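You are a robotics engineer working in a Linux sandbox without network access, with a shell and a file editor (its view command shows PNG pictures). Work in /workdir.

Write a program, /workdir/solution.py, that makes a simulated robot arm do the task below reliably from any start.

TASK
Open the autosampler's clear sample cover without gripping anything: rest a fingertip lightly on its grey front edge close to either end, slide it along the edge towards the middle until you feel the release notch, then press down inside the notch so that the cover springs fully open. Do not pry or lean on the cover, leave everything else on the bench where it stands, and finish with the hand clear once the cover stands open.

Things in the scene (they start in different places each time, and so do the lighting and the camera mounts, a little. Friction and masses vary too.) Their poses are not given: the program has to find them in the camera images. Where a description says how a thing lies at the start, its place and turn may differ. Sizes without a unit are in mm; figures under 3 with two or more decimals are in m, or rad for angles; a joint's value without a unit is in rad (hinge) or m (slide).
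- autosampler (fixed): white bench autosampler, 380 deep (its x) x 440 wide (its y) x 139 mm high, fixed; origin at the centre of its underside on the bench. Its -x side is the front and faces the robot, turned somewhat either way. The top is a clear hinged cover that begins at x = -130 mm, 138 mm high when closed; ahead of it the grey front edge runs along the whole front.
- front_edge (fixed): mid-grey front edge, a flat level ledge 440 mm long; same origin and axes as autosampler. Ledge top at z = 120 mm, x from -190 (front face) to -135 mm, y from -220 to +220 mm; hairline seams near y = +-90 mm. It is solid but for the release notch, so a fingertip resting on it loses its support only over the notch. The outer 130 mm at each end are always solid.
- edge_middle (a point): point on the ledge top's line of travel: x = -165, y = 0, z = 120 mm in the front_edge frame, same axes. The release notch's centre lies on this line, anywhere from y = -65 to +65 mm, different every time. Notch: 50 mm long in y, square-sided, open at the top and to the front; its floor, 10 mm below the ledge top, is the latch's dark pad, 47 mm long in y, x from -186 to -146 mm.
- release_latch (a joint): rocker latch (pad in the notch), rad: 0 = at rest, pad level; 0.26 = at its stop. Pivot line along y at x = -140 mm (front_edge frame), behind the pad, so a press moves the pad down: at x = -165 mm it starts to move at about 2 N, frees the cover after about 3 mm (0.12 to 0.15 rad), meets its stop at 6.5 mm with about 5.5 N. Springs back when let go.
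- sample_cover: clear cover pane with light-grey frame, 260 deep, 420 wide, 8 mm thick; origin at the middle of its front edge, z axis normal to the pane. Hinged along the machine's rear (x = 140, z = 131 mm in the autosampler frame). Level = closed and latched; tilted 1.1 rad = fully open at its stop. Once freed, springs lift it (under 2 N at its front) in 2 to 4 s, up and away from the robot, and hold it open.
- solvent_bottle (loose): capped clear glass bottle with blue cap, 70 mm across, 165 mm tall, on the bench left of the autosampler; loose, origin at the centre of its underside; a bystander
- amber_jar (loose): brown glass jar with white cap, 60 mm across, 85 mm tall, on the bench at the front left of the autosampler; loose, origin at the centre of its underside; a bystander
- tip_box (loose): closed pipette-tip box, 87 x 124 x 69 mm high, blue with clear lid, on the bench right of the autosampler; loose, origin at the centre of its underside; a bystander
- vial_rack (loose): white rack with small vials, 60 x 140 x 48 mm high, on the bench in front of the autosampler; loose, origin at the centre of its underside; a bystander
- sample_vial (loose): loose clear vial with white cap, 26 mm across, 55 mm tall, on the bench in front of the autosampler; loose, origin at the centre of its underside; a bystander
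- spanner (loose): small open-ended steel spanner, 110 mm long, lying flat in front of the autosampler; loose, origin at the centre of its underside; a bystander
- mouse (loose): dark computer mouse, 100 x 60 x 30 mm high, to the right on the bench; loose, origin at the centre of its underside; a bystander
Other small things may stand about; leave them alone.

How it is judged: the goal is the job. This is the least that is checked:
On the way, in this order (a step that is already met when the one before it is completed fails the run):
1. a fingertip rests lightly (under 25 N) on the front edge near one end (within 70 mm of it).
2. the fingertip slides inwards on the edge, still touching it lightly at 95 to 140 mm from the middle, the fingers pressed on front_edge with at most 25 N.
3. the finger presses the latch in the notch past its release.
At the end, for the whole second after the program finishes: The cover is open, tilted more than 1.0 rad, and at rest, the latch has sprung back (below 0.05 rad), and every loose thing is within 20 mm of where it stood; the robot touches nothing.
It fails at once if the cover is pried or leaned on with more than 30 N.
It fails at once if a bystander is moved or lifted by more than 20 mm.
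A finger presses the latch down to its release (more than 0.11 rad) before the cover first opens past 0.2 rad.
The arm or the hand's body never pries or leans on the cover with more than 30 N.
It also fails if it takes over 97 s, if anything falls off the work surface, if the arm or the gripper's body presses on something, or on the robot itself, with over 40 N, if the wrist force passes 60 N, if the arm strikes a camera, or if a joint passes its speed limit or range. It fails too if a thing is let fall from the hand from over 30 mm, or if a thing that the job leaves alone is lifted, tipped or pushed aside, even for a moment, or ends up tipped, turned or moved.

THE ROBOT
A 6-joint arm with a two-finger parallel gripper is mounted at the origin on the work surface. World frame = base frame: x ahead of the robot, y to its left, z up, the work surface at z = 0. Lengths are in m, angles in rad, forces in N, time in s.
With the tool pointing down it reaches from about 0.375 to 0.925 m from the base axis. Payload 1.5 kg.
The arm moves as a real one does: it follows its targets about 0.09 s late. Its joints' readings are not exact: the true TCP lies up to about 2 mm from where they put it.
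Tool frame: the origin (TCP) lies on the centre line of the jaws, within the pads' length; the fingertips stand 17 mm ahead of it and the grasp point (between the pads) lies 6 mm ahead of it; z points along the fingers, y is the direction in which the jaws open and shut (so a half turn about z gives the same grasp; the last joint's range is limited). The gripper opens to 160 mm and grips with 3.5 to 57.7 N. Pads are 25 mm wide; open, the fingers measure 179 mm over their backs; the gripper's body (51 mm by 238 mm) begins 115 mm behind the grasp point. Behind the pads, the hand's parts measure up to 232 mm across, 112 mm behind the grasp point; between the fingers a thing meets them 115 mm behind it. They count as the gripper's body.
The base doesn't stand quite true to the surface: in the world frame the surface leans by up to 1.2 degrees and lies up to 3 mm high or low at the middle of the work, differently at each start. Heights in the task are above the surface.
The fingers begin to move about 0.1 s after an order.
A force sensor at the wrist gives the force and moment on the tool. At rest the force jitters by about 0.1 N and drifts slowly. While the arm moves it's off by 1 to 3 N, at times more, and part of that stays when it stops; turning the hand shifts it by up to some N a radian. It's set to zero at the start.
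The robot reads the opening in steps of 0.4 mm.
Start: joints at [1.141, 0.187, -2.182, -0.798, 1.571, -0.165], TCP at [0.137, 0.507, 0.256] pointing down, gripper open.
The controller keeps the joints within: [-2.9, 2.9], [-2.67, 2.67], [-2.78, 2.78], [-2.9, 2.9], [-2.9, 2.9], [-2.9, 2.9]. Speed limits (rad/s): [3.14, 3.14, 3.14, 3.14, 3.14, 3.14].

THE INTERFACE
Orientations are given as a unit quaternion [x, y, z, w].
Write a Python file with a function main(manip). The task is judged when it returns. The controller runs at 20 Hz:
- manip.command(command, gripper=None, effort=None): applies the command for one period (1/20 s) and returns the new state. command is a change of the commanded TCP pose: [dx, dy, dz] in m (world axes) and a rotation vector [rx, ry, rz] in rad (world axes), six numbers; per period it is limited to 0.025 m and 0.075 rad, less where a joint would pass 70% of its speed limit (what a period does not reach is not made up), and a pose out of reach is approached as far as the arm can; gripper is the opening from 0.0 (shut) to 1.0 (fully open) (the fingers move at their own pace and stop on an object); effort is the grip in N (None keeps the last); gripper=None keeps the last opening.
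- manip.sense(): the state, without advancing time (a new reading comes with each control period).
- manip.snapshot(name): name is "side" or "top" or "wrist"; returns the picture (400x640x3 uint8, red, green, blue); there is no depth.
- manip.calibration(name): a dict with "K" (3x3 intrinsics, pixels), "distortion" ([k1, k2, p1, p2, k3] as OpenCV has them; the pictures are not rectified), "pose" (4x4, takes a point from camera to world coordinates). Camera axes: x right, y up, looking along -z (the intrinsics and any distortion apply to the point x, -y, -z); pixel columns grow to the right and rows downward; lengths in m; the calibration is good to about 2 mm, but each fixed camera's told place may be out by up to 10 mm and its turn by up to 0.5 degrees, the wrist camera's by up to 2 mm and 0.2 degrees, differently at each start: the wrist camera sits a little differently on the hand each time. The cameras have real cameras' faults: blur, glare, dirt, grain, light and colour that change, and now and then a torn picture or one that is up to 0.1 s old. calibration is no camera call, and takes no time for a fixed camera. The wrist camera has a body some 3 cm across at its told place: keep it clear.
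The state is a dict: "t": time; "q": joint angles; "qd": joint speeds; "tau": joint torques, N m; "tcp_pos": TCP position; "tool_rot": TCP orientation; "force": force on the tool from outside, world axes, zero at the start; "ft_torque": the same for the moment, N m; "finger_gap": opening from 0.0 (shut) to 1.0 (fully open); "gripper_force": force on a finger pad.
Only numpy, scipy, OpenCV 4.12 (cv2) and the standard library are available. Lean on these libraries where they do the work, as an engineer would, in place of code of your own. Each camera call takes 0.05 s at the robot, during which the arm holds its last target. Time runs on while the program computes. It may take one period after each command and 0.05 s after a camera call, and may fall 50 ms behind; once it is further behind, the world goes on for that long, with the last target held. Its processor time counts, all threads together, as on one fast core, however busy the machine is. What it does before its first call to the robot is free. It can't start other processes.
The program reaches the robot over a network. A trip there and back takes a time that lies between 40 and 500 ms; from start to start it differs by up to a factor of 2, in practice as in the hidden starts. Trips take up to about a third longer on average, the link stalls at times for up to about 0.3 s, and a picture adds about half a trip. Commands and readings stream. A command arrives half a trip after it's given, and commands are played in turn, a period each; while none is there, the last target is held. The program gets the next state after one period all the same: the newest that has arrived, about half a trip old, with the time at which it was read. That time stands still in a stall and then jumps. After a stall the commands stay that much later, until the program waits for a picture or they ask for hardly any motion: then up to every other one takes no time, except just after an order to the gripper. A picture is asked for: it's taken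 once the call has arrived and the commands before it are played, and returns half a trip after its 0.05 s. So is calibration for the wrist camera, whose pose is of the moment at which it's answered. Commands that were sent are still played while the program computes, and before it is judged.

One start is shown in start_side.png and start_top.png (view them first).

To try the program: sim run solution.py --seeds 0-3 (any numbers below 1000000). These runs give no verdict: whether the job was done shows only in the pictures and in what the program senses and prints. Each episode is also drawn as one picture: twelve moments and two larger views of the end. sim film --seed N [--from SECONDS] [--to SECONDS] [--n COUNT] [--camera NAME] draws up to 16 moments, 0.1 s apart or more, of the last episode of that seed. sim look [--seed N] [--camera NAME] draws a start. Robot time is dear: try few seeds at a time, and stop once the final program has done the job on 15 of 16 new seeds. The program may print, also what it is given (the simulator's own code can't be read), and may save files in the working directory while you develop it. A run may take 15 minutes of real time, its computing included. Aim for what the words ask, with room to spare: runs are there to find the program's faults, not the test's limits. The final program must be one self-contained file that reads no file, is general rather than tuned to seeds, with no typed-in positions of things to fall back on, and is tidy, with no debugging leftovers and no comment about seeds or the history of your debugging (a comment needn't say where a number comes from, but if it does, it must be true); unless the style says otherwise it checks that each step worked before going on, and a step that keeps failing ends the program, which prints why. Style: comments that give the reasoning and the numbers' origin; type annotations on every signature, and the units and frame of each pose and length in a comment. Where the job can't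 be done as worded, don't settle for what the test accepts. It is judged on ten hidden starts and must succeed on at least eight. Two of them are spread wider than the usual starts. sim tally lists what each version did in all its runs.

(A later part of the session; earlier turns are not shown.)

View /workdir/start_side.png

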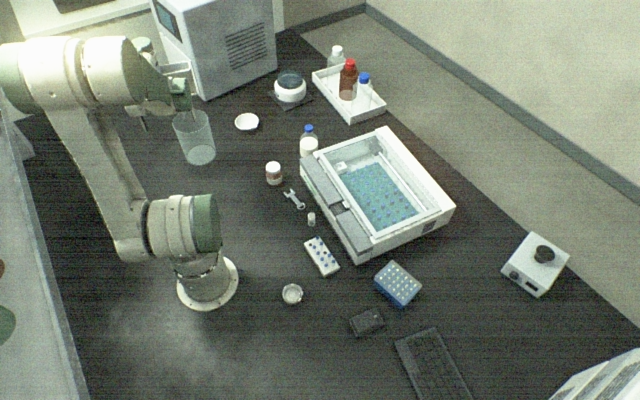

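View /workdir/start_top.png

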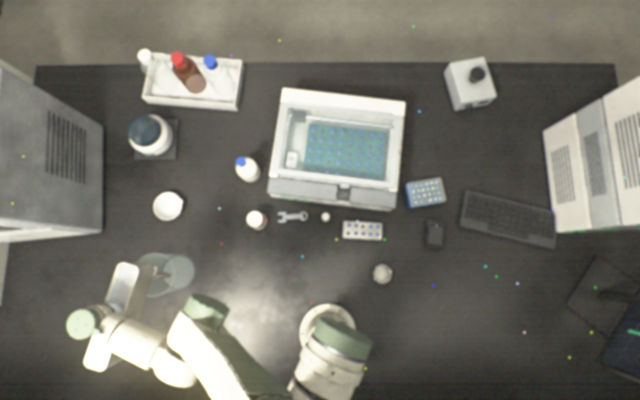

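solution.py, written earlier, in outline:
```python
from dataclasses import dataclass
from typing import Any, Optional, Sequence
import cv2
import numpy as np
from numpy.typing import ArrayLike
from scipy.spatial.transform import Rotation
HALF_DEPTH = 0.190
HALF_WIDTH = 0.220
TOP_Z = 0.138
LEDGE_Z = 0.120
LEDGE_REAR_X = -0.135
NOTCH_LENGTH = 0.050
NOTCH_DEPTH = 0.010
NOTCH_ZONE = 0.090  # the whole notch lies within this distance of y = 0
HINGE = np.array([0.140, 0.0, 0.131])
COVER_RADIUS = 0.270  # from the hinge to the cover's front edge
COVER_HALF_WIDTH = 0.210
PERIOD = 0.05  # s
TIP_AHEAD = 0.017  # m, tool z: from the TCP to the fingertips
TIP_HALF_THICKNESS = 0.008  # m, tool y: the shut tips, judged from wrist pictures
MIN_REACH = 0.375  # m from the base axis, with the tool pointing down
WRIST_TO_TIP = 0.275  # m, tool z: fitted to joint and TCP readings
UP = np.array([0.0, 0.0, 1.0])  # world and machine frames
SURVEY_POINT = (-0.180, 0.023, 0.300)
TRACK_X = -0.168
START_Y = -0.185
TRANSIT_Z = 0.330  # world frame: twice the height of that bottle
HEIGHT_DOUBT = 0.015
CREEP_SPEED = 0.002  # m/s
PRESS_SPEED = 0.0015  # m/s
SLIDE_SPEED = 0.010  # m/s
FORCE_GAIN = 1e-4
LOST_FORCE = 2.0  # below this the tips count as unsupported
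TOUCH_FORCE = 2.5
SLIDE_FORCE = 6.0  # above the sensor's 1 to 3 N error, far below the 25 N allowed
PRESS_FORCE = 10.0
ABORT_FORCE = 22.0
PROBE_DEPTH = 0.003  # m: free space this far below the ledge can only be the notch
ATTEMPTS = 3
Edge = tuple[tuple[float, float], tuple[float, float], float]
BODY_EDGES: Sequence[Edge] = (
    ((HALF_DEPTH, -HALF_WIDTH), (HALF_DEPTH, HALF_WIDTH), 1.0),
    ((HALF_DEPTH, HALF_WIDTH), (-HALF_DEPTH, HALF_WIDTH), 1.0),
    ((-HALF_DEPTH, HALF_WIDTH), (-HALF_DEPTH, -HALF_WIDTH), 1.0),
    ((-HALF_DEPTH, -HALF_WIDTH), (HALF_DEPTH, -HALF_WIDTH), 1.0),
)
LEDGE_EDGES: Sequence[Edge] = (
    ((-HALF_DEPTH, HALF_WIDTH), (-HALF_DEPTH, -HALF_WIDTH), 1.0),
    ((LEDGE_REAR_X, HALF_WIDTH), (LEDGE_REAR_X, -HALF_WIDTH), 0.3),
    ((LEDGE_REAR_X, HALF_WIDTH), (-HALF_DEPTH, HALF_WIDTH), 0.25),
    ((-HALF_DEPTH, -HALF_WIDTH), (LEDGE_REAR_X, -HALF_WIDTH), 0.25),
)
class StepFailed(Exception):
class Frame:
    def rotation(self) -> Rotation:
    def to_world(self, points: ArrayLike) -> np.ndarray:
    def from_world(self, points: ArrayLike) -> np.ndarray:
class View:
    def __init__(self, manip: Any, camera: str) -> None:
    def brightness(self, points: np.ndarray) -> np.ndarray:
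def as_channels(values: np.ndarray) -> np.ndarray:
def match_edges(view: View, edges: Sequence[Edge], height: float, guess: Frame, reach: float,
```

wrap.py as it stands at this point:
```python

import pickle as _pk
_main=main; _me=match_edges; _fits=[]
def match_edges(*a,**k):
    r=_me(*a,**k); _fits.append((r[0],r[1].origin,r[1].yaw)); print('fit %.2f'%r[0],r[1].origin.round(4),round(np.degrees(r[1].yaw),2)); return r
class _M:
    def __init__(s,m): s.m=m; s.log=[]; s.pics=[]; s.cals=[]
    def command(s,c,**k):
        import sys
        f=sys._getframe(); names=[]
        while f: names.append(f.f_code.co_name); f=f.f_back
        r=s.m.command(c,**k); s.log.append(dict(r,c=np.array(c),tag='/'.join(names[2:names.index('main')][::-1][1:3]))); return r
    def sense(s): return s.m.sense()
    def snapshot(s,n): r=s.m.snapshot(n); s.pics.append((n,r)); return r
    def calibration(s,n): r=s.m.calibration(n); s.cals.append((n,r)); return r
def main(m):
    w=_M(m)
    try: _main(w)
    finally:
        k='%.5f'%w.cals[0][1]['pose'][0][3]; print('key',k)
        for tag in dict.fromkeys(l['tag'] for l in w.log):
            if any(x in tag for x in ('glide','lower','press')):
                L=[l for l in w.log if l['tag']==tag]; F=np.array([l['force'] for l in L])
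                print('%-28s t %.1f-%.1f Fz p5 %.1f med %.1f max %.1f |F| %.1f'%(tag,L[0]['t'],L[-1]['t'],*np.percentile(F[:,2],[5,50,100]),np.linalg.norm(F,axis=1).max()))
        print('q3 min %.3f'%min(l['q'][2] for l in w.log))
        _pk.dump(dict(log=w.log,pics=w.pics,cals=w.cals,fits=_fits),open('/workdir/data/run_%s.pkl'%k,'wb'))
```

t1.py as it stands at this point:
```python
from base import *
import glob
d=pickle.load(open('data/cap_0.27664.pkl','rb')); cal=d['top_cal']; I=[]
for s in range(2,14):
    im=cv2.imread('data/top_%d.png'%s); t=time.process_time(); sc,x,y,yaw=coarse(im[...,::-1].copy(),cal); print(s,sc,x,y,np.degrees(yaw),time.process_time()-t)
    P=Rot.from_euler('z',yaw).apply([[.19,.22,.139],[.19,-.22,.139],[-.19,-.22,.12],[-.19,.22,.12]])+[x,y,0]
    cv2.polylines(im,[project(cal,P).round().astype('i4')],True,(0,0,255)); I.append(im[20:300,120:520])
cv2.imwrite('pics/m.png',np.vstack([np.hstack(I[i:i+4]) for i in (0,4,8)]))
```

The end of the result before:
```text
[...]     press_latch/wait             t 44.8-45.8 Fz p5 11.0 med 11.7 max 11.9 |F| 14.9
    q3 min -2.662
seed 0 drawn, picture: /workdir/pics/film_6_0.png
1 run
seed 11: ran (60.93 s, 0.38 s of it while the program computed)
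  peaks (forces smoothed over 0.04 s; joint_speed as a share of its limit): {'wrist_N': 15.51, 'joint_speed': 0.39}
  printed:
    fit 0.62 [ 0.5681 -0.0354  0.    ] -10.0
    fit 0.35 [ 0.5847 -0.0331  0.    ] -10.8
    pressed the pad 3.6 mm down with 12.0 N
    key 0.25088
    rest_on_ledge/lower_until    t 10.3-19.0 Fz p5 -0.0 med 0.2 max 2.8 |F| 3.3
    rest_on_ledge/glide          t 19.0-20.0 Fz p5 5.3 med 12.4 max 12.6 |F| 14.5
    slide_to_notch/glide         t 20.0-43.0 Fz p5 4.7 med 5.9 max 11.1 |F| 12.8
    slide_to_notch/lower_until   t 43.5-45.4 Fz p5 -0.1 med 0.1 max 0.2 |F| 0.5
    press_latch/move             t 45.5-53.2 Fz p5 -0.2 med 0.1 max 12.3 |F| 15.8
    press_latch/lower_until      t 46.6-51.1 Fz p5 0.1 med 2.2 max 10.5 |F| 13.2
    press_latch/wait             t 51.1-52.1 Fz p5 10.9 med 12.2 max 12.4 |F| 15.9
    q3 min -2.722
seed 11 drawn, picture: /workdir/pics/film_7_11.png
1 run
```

View /workdir/pics/film_6_0.png

```bash
cd /workdir; sim film --seed 11 --from 42 --to 56 --n 12 --camera wrist; cat > plot.py <<'E'
import sys,pickle,numpy as np,cv2
I=[]
for k in sys.argv[1:]:
    L=pickle.load(open('data/run_%s.pkl'%k,'rb'))['log']
    t=np.array([l['t'] for l in L]);F=np.array([l['force'] for l in L]);z=np.array([l['tcp_pos'][2] for l in L])
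    im=np.full((420,1700,3),255,'u1'); X=(t-10)*28
    for f in range(-15,21,5): cv2.line(im,(0,240-f*11),(1700,240-f*11),(210,210,210)); cv2.putText(im,str(f),(0,240-f*11),0,.4,(0,0,0))
    for tt in range(15,70,5): cv2.putText(im,str(tt),((tt-10)*28,415),0,.4,(0,0,0))
    for v,c in [(F[:,0],(0,0,255)),(F[:,1],(0,160,0)),(F[:,2],(255,0,0)),((z-.138)*1e3*.5,(0,0,0))]:
        cv2.polylines(im,[np.c_[X,240-v*11].astype('i4')],False,c)
    I.append(im)
cv2.imwrite('pics/p.png',np.vstack(I))
E
python3 plot.py 0.27664 0.25088; python3 -c "
import cv2,numpy as np,pickle,glob
R=[]
for k in ('0.27664','0.25088'):
    P=pickle.load(open('data/run_%s.pkl'%k,'rb'))['pics']
    R.append(np.hstack([cv2.resize(p,None,fx=3,fy=3,interpolation=cv2.INTER_CUBIC) for p in (P[-4][1][20:250,200:460,::-1],P[-1][1][50:280,240:520,::-1])]))
cv2.imwrite('pics/m.png',np.vstack(R))"
```

View /workdir/pics/p.png

View /workdir/pics/m.png

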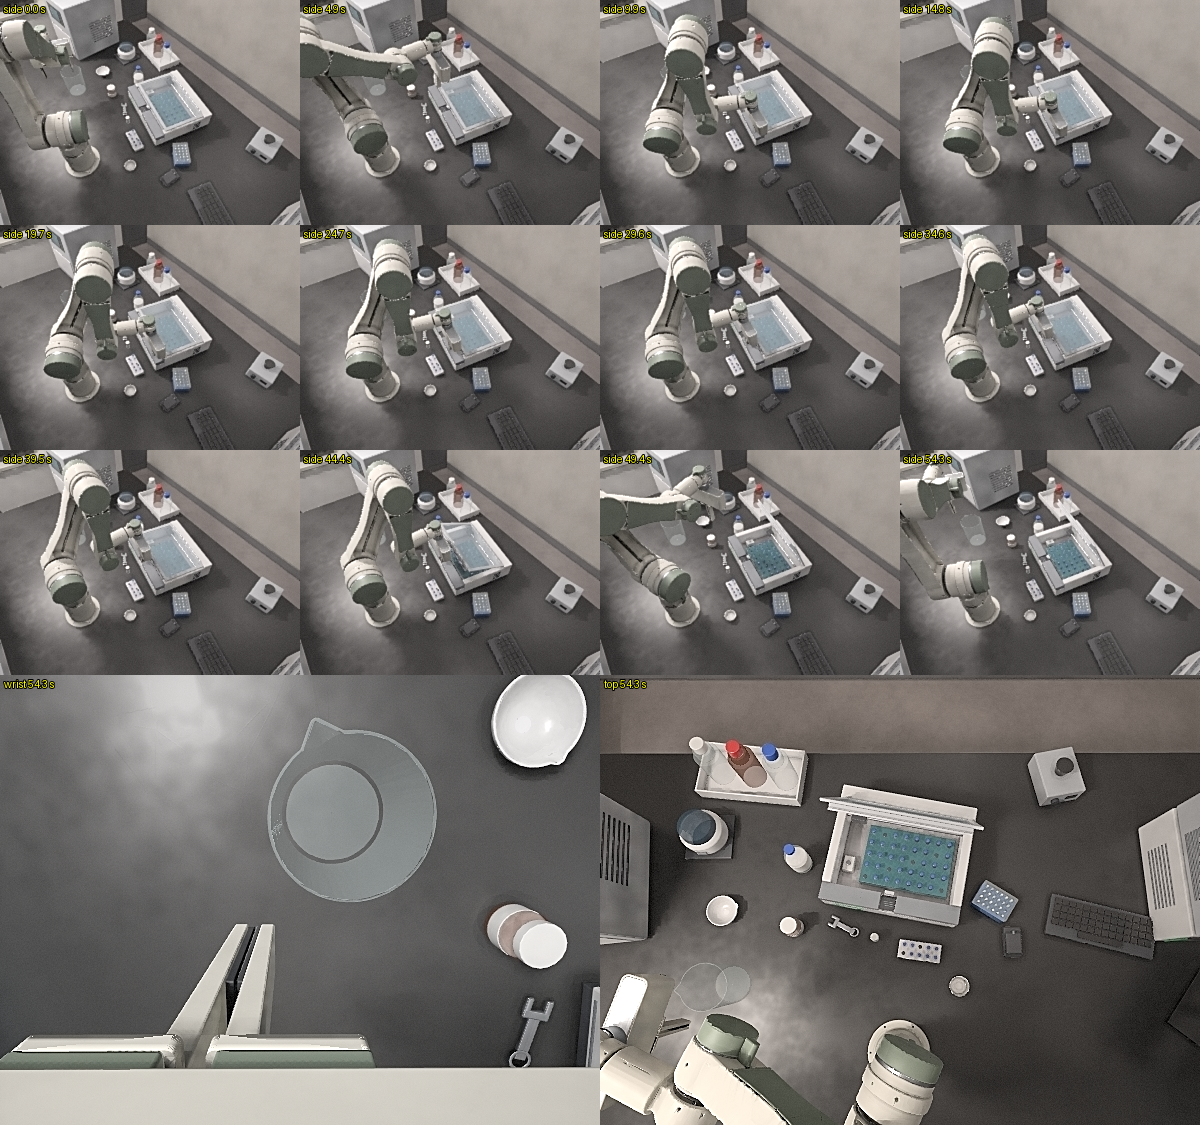

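```text
picture: /workdir/pics/part_0_11.png
```

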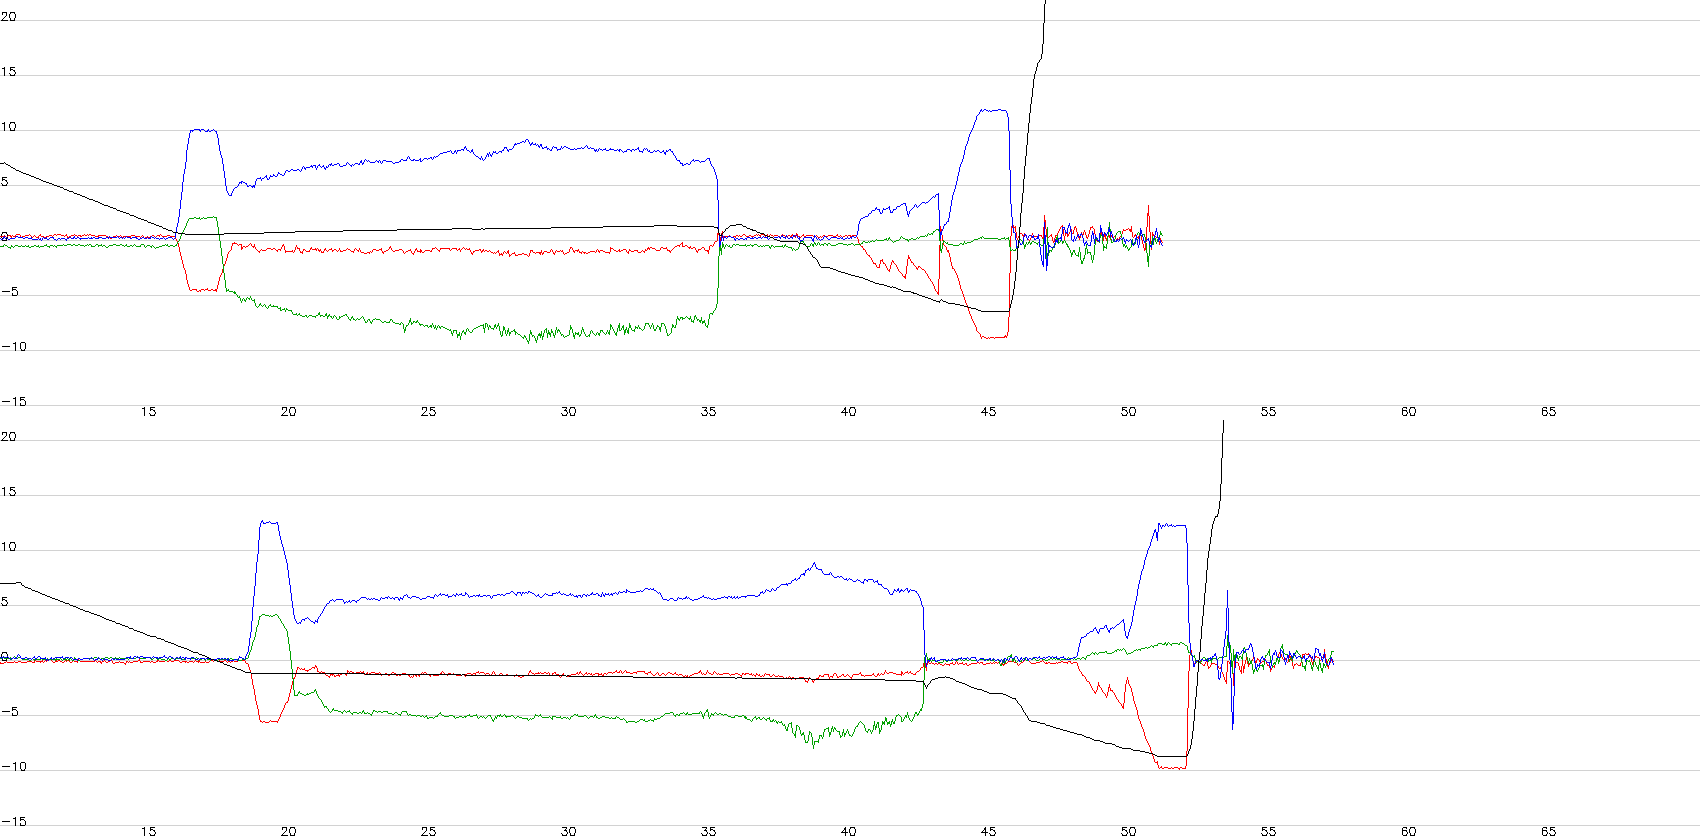

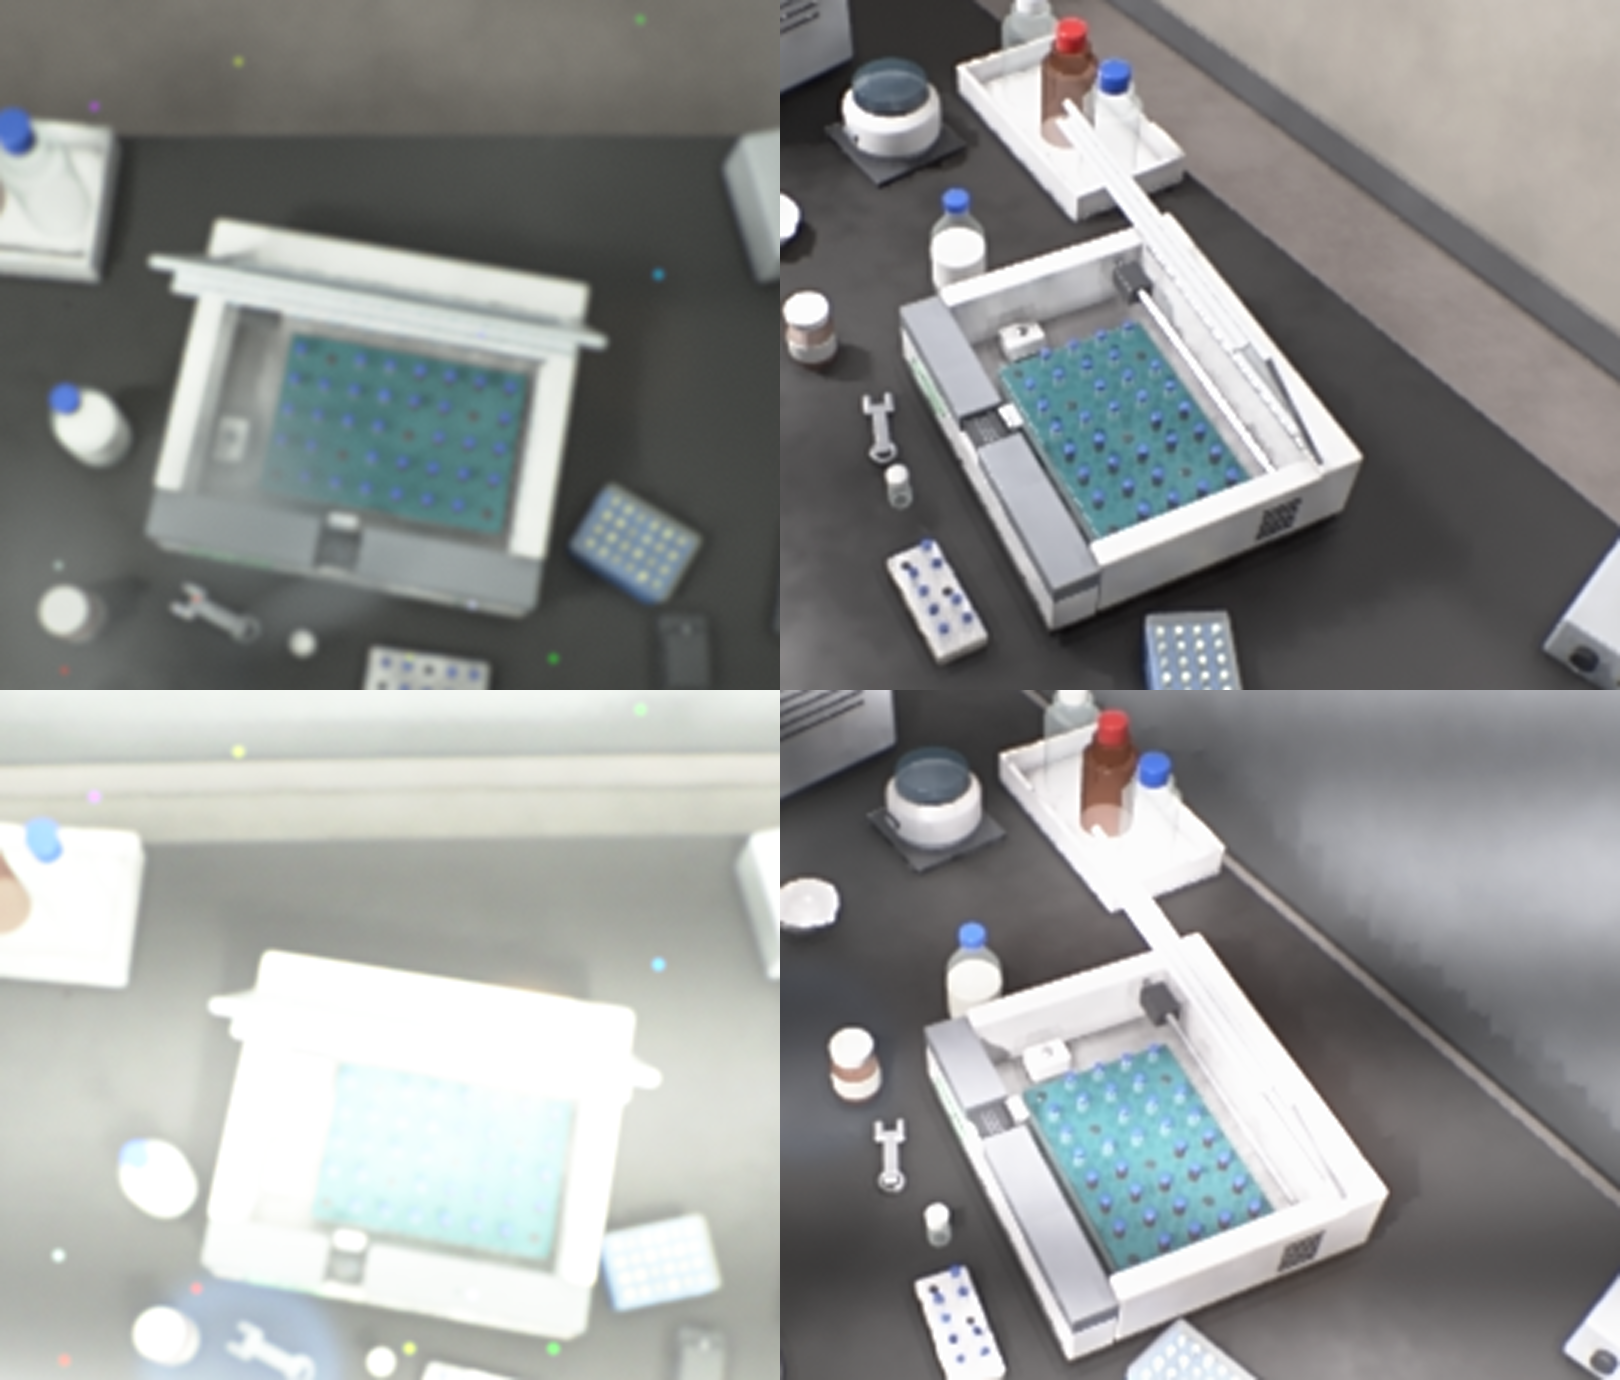

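View /workdir/pics/part_0_11.png

```bash
cd /workdir; cat > t4.py <<'E'
import sys,pickle,numpy as np
from solution import *
np.set_printoptions(precision=2,suppress=True,linewidth=170)
k=sys.argv[1]; d=pickle.load(open('data/run_%s.pkl'%k,'rb')); L=d['log']; M=Frame(*d['fits'][1][1:])
Z=[l for l in L if l['tag']=='slide_to_notch/lower_until']; f0=np.mean([l['force'] for l in Z],0); t0=np.mean([l['ft_torque'] for l in Z],0)
for a,b,n in eval(sys.argv[2]):
  for l in [l for l in L if a<l['t']<b][::n]:
    tip=l['tcp_pos']+Rotation.from_quat(l['tool_rot']).apply([0,0,.017])
    print('%.2f'%l['t'],M.from_world(tip)*1e3,M.rotation.inv().apply(l['force']-f0),M.rotation.inv().apply(l['ft_torque']-t0)*1e3,l['c'][2].round(4))
E
python3 t4.py 0.25088 "[(19.2,19.4,2),(30,30.2,2),(42.4,43.2,2),(48,51.4,2),(53.1,54,1)]"; python3 t4.py 0.27664 "[(16.8,17,2),(30,30.2,2),(40.2,45,2)]"
```

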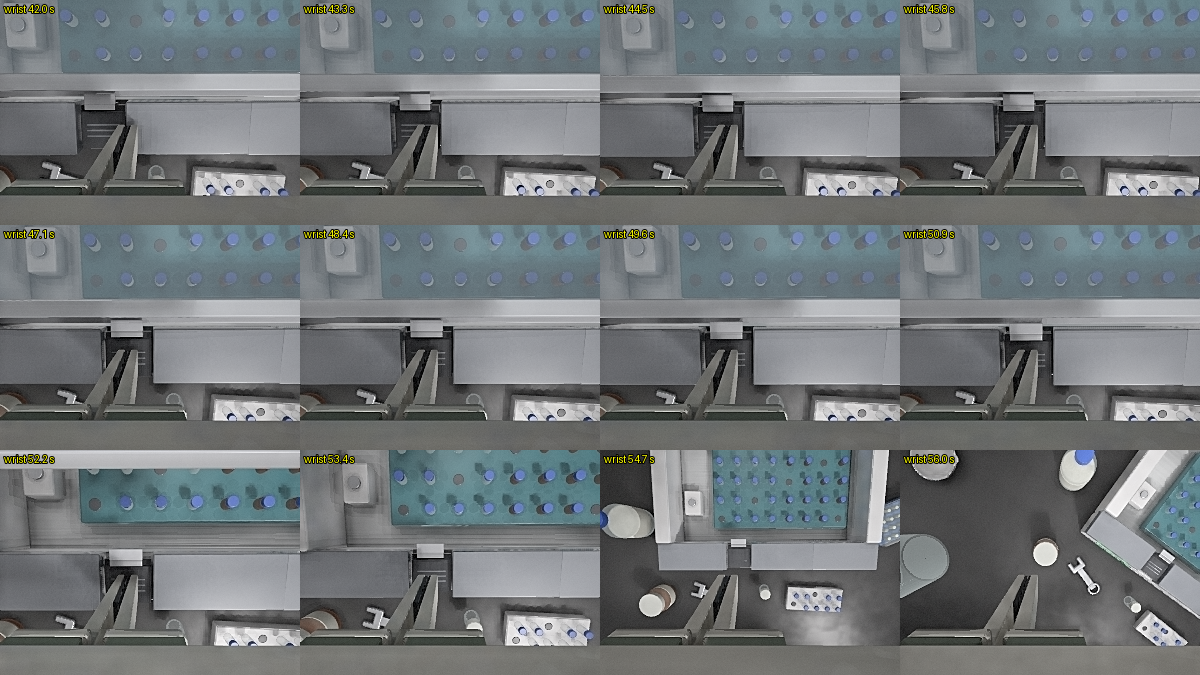

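```text
19.22 [-167.92 -185.21  118.56] [-4.76  2.45  9.98] [ 570.35 1151.82   22.  ] 0.0
19.31 [-167.92 -185.22  118.53] [-5.89  2.9  12.27] [ 697.79 1406.21   26.73] 0.0
30.02 [-167.66  -89.08  118.16] [-0.24 -5.26  5.97] [-1367.24   -42.04   -52.53] 0.0
30.12 [-167.67  -88.    118.15] [ 0.08 -5.32  5.97] [-1370.5    -43.42   -51.22] -0.0
42.42 [-169.19   33.29  117.26] [ 0.19 -4.8   6.43] [-1384.43   -53.     -54.82] 0.0
42.51 [-169.2    34.16  117.26] [ 0.36 -5.46  6.32] [-1411.68   -64.35   -57.52] -0.0
42.62 [-169.22   35.28  117.25] [ 0.07 -5.4   6.24] [-1378.92   -58.84   -47.97] 0.0
42.73 [-169.24   36.51  117.23] [ 0.11 -4.84  6.13] [-1307.22   -83.83   -53.51] -0.0
42.82 [-169.29   37.55  117.19] [ 0.26 -4.94  5.84] [-1281.1   -112.07   -54.16] -0.0
42.92 [-169.38   38.91  117.11] [ 0.54 -4.56  5.09] [-1125.93  -147.76   -46.58] -0.0
43.02 [-169.94   41.62  116.72] [0.27 0.19 0.74] [ 34.74 -67.23  -8.45] -0.0
43.13 [-170.38   42.96  116.35] [ 0.34  0.14 -0.17] [  3.19 -34.46  -5.75] 0.0
48.02 [-168.04   56.44  108.24] [0.11 0.06 0.07] [-0.09 -1.39  3.39] -0.0001
48.12 [-168.03   56.44  108.1 ] [-0.01  0.12 -0.03] [-0.84  4.33 -4.11] -0.0001
48.22 [-168.04   56.45  107.96] [0.16 0.15 0.03] [1.91 1.1  5.83] -0.0001
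48.33 [-168.03   56.44  107.8 ] [0.08 0.07 0.18] [ 0.69 -2.02  4.21] -0.0001
48.42 [-168.04   56.44  107.66] [0.06 0.1  0.18] [-5.53 -3.35 -0.24] -0.0001
48.53 [-168.03   56.44  107.53] [-0.38  0.07  0.92] [-13.42  97.45   3.59] -0.0001
48.62 [-168.01   56.45  107.46] [-0.83  0.03  1.98] [-27.41 237.02   2.33] -0.0001
48.73 [-168.11   56.45  107.24] [-1.14 -0.02  2.09] [-31.85 282.93   0.95] -0.0001
48.82 [-168.19   56.44  107.03] [-1.58  0.01  2.11] [-14.02 361.71  -1.09] -0.0001
48.88 [-168.23   56.44  106.89] [-1.66  0.11  2.37] [  6.47 434.77   0.95] -0.0001
49.03 [-168.33   56.43  106.59] [-2.45  0.26  2.53] [ 10.22 572.23   3.63] -0.0001
49.12 [-168.4    56.45  106.42] [-2.75  0.2   2.9 ] [ -6.76 707.84  10.99] -0.0001
49.23 [-168.16   56.43  106.38] [-1.74  0.26  2.32] [  9.   460.02  10.57] -0.0001
49.31 [-168.12   56.43  106.3 ] [-2.3   0.33  2.78] [  8.21 557.39   7.29] -0.0001
49.42 [-168.21   56.44  106.05] [-2.69  0.18  2.74] [ -1.34 670.28   5.45] -0.0001
49.52 [-168.27   56.44  105.86] [-3.17  0.17  3.06] [-10.79 779.44   3.17] -0.0001
49.62 [-167.93   56.43  105.89] [-1.99  0.24  2.4 ] [  9.29 500.64   8.55] -0.0001
49.72 [-167.99   56.43  105.75] [-2.49  0.22  2.89] [  6.24 603.53   2.37] -0.0001
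49.83 [-168.06   56.44  105.53] [-2.97  0.34  2.97] [ 15.17 715.27   8.19] -0.0001
49.92 [-168.13   56.44  105.34] [-3.41  0.31  3.17] [ 10.75 826.66   6.05] -0.0001
50.02 [-168.21   56.43  105.15] [-3.74  0.26  3.31] [  8.15 887.61   9.05] -0.0001
50.10 [-168.26   56.43  105.  ] [-3.98  0.24  3.53] [  9.39 969.27  14.05] -0.0001
50.21 [-167.95   56.41  105.  ] [-2.17  0.46  2.22] [ 51.24 555.06  10.95] -0.0001
50.31 [-167.71   56.37  105.01] [-1.74  0.29  2.37] [ 37.65 436.38   6.8 ] -0.0001
50.42 [-167.79   56.38  104.81] [-2.42  0.25  3.07] [ 28.9  579.16   4.24] -0.0001
50.52 [-167.85   56.37  104.66] [-3.66  0.18  4.78] [ -8.56 839.13  -3.37] -0.0001
50.62 [-167.86   56.37  104.59] [-4.41  0.09  6.1 ] [-34.23 954.96  -3.25] -0.0001
50.73 [-167.89   56.38  104.51] [-5.31 -0.1   7.31] [ -58.61 1140.01   -7.08] -0.0001
50.83 [-167.93   56.37  104.41] [-6.13 -0.06  8.31] [ -86.53 1287.1   -17.95] -0.0001
50.92 [-168.01   56.37  104.29] [-6.79 -0.14  9.14] [ -98.93 1417.1   -25.13] -0.0001
50.99 [-168.07   56.36  104.19] [-7.11 -0.29  9.79] [-112.98 1520.    -21.24] -0.0001
51.12 [-168.18   56.37  104.  ] [-8.19 -0.21 10.81] [-128.28 1717.17  -27.46] 0.0
51.23 [-168.29   56.38  103.84] [-8.95 -0.34 11.62] [-138.51 1839.16  -27.94] 0.0
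51.33 [-168.5    56.37  103.58] [-8.96 -0.34 10.75] [-129.24 1839.93  -26.29] 0.0
53.13 [-168.41   56.08  138.7 ] [ 0.11  0.15 -0.18] [-0.69  4.84  4.49] 0.0008
53.17 [-168.38   56.09  140.3 ] [-0.43 -0.18  0.03] [2.16 3.98 0.08] 0.0003
53.23 [-168.24   56.1   142.79] [-0.23  0.08  0.14] [-1.4   1.25  4.25] 0.0011
53.26 [-168.15   56.11  144.01] [ 0.09 -0.15 -0.  ] [-4.64 -1.74  2.17] 0.0032
53.31 [-168.05   56.13  145.5 ] [0.02 0.16 0.2 ] [-0.14 -4.42  0.9 ] 0.005
53.36 [-167.98   56.15  146.58] [0.02 0.16 0.35] [-3.88 -1.83 -1.19] 0.0067
53.40 [-167.95   56.19  147.13] [-0.05  0.14  0.5 ] [ 2.2  -9.89  2.62] 0.0081
53.48 [-168.56   56.05  147.2 ] [-0.22  0.05 -0.19] [ -1.27 -32.96   1.38] 0.0093
53.52 [-169.76   55.83  147.84] [-0.31  0.07 -1.63] [-4.97 13.99  3.06] 0.0104
53.55 [-170.27   55.79  148.99] [-0.48  0.13 -1.9 ] [-8.41 17.42  0.72] 0.0112
53.58 [-170.58   55.78  150.82] [-0.34  0.21 -1.57] [ 6.96 14.86  6.12] 0.0118
53.58 [-170.58   55.78  150.82] [-0.34  0.21 -1.57] [ 6.96 14.86  6.12] 0.0122
53.58 [-170.58   55.78  150.82] [-0.34  0.21 -1.57] [ 6.96 14.86  6.12] 0.0124
53.58 [-170.58   55.78  150.82] [-0.34  0.21 -1.57] [ 6.96 14.86  6.12] 0.0124
53.80 [-168.3    56.5   188.86] [-1.81  0.04  2.95] [-33.14  94.01  -1.37] 0.0122
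53.83 [-165.44   57.25  194.62] [-0.26  2.26  6.27] [144.85 -99.46  20.31] 0.0118
53.92 [-166.82   56.56  193.67] [-0.06  0.74  0.06] [47.31 37.28  8.79] 0.0112
53.93 [-167.91   56.57  192.47] [-0.3   1.28 -0.13] [96.75 49.36 13.17] 0.0104
16.86 [-167.92 -185.06  122.13] [-5.27  1.54  9.81] [ 411.1  1127.     49.47] 0.0
16.93 [-167.91 -185.06  122.13] [-5.26  1.59  9.86] [ 408.68 1133.6    44.79] 0.0
30.01 [-168.1   -70.63  123.35] [ 0.2  -7.97  8.05] [-2005.34  -204.2   -155.79] 0.0
30.09 [-168.11  -69.82  123.35] [ 0.21 -8.14  8.11] [-2007.32  -207.99  -151.96] 0.0
30.15 [-168.12  -69.2   123.36] [-0.11 -8.48  8.32] [-1982.95  -172.18  -165.04] 0.0
30.15 [-168.12  -69.2   123.36] [-0.11 -8.48  8.32] [-1982.95  -172.18  -165.04] 0.0
40.21 [-168.07    2.13  115.03] [-0.01  0.14 -0.02] [7.22 4.9  5.06] -0.0001
40.31 [-168.05    2.08  114.88] [-0.01  0.12 -0.07] [3.9  1.66 1.01] -0.0001
40.41 [-168.05    2.08  114.74] [-0.15  0.16 -0.02] [ 5.39  0.99 -2.4 ] -0.0001
40.51 [-168.06    2.08  114.58] [-0.    0.07  0.03] [ 5.08  0.65 -1.07] -0.0001
40.61 [-168.04    2.09  114.46] [-0.2   0.09  0.33] [-0.99 40.43  6.56] -0.0001
40.71 [-168.01    2.1   114.38] [-0.81  0.02  1.48] [ -2.23 162.24  11.54] -0.0001
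40.81 [-168.06    2.1   114.23] [-1.03  0.05  1.77] [ -8.45 240.04   7.24] -0.0001
40.91 [-168.13    2.1   114.01] [-1.39  0.08  1.92] [ -9.99 299.64  10.29] -0.0001
41.00 [-168.2    2.1  113.8] [-1.8   0.08  2.05] [ -8.1  368.08   7.01] -0.0001
41.08 [-168.26    2.1   113.65] [-2.01  0.    2.25] [ -7.93 430.25  11.61] -0.0001
41.21 [-168.34    2.11  113.39] [-2.51 -0.04  2.48] [-19.1  564.58  16.47] -0.0001
41.29 [-168.36    2.12  113.24] [-2.81  0.02  2.78] [-15.28 655.94  10.98] -0.0001
41.40 [-168.39    2.12  113.07] [-2.94 -0.09  2.55] [-14.65 665.41  19.46] -0.0001
41.51 [-168.14    2.13  113.07] [-2.25  0.09  2.33] [ -8.73 499.12   9.98] -0.0001
41.60 [-168.19    2.14  112.89] [-2.61  0.07  2.55] [-13.38 613.47  12.54] -0.0001
41.71 [-168.25    2.14  112.68] [-3.1  -0.12  2.69] [-14.   727.45  15.58] -0.0001
41.81 [-168.19    2.15  112.56] [-2.85  0.04  2.32] [-12.56 618.12  14.44] -0.0001
41.90 [-168.      2.15  112.56] [-2.32 -0.11  2.58] [-13.05 526.55  14.42] -0.0001
42.01 [-168.07    2.16  112.34] [-2.76 -0.03  2.72] [ -9.79 650.47   9.71] -0.0001
42.10 [-168.14    2.16  112.14] [-3.16 -0.07  2.83] [-21.61 735.86  18.35] -0.0001
42.21 [-168.2     2.18  111.94] [-3.5   0.16  3.  ] [-14.59 859.29   9.17] -0.0001
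42.31 [-168.26    2.18  111.76] [-3.75 -0.05  3.14] [-23.65 906.53  18.82] -0.0001
42.40 [-168.01    2.16  111.76] [-2.46  0.13  2.21] [ 16.42 567.51  15.21] -0.0001
42.49 [-167.82    2.14  111.76] [-2.07  0.17  2.41] [ 41.69 475.92  15.87] -0.0001
42.61 [-167.88    2.14  111.54] [-2.61  0.13  2.78] [ 43.6  574.58  18.59] -0.0001
42.71 [-167.96    2.15  111.34] [-2.89  0.05  3.  ] [ 38.9  679.    23.07] -0.0001
42.80 [-168.03    2.16  111.15] [-2.87  0.16  2.91] [ 39.8  686.22  20.5 ] -0.0001
42.89 [-168.08    2.16  110.99] [-3.    0.25  3.06] [ 41.81 720.63  19.65] -0.0001
43.00 [-168.14    2.16  110.79] [-3.28  0.2   3.2 ] [ 67.05 784.48  21.07] -0.0001
43.10 [-168.21    2.16  110.61] [-3.55  0.18  3.25] [ 80.64 854.76  25.65] -0.0001
43.21 [-168.28    2.15  110.41] [-4.    0.3   3.39] [ 92.56 942.57  36.73] -0.0001
43.31 [-168.34    2.17  110.23] [-4.32  0.23  3.68] [ 101.29 1039.27   30.91] -0.0001
43.39 [-168.4     2.17  110.07] [-4.83  0.38  3.65] [ 110.9  1136.38   29.27] -0.0001
43.51 [-168.47    2.17  109.86] [-5.5   0.47  4.08] [ 114.92 1282.16   41.89] -0.0001
43.60 [-167.43    1.66  110.16] [ 0.87 -0.13 -0.04] [-29.75 -69.03  -4.87] -0.0001
43.71 [-167.73    1.83  109.89] [-0.81  0.35  0.84] [ 39.13 223.86  17.96] -0.0001
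43.81 [-167.7     1.81  109.81] [-1.08  0.03  1.28] [ 19.03 230.38  10.54] -0.0001
43.88 [-167.75    1.83  109.66] [-1.31 -0.1   1.51] [-12.96 300.33   9.09] -0.0001
44.01 [-167.75    1.85  109.57] [-2.97 -0.44  3.82] [-79.6  628.51   3.69] -0.0001
44.11 [-167.76    1.86  109.48] [-3.21 -0.61  4.61] [-108.95  661.09    0.4 ] -0.0001
44.18 [-167.8     1.86  109.4 ] [-3.68 -0.66  5.37] [-136.36  735.35   -0.31] -0.0001
44.31 [-167.85    1.86  109.26] [-4.61 -0.67  6.7 ] [-152.97  906.39    3.21] -0.0001
44.41 [-167.88    1.89  109.16] [-5.41 -0.89  7.41] [-168.24 1034.88   -1.31] -0.0001
44.49 [-167.94    1.88  109.03] [-5.89 -0.89  8.2 ] [-170.92 1145.16    2.75] -0.0001
44.60 [-168.02    1.87  108.89] [-6.64 -0.92  8.92] [-182.08 1284.99   -1.06] -0.0001
44.71 [-168.1     1.89  108.73] [-7.38 -1.02  9.75] [-195.69 1429.17   -4.52] -0.0001
44.81 [-168.2     1.89  108.59] [-8.02 -0.96 10.44] [-206.71 1554.03  -12.16] 0.0
44.89 [-168.27    1.89  108.45] [-8.53 -1.02 11.01] [-214.73 1661.39  -12.94] 0.0
```

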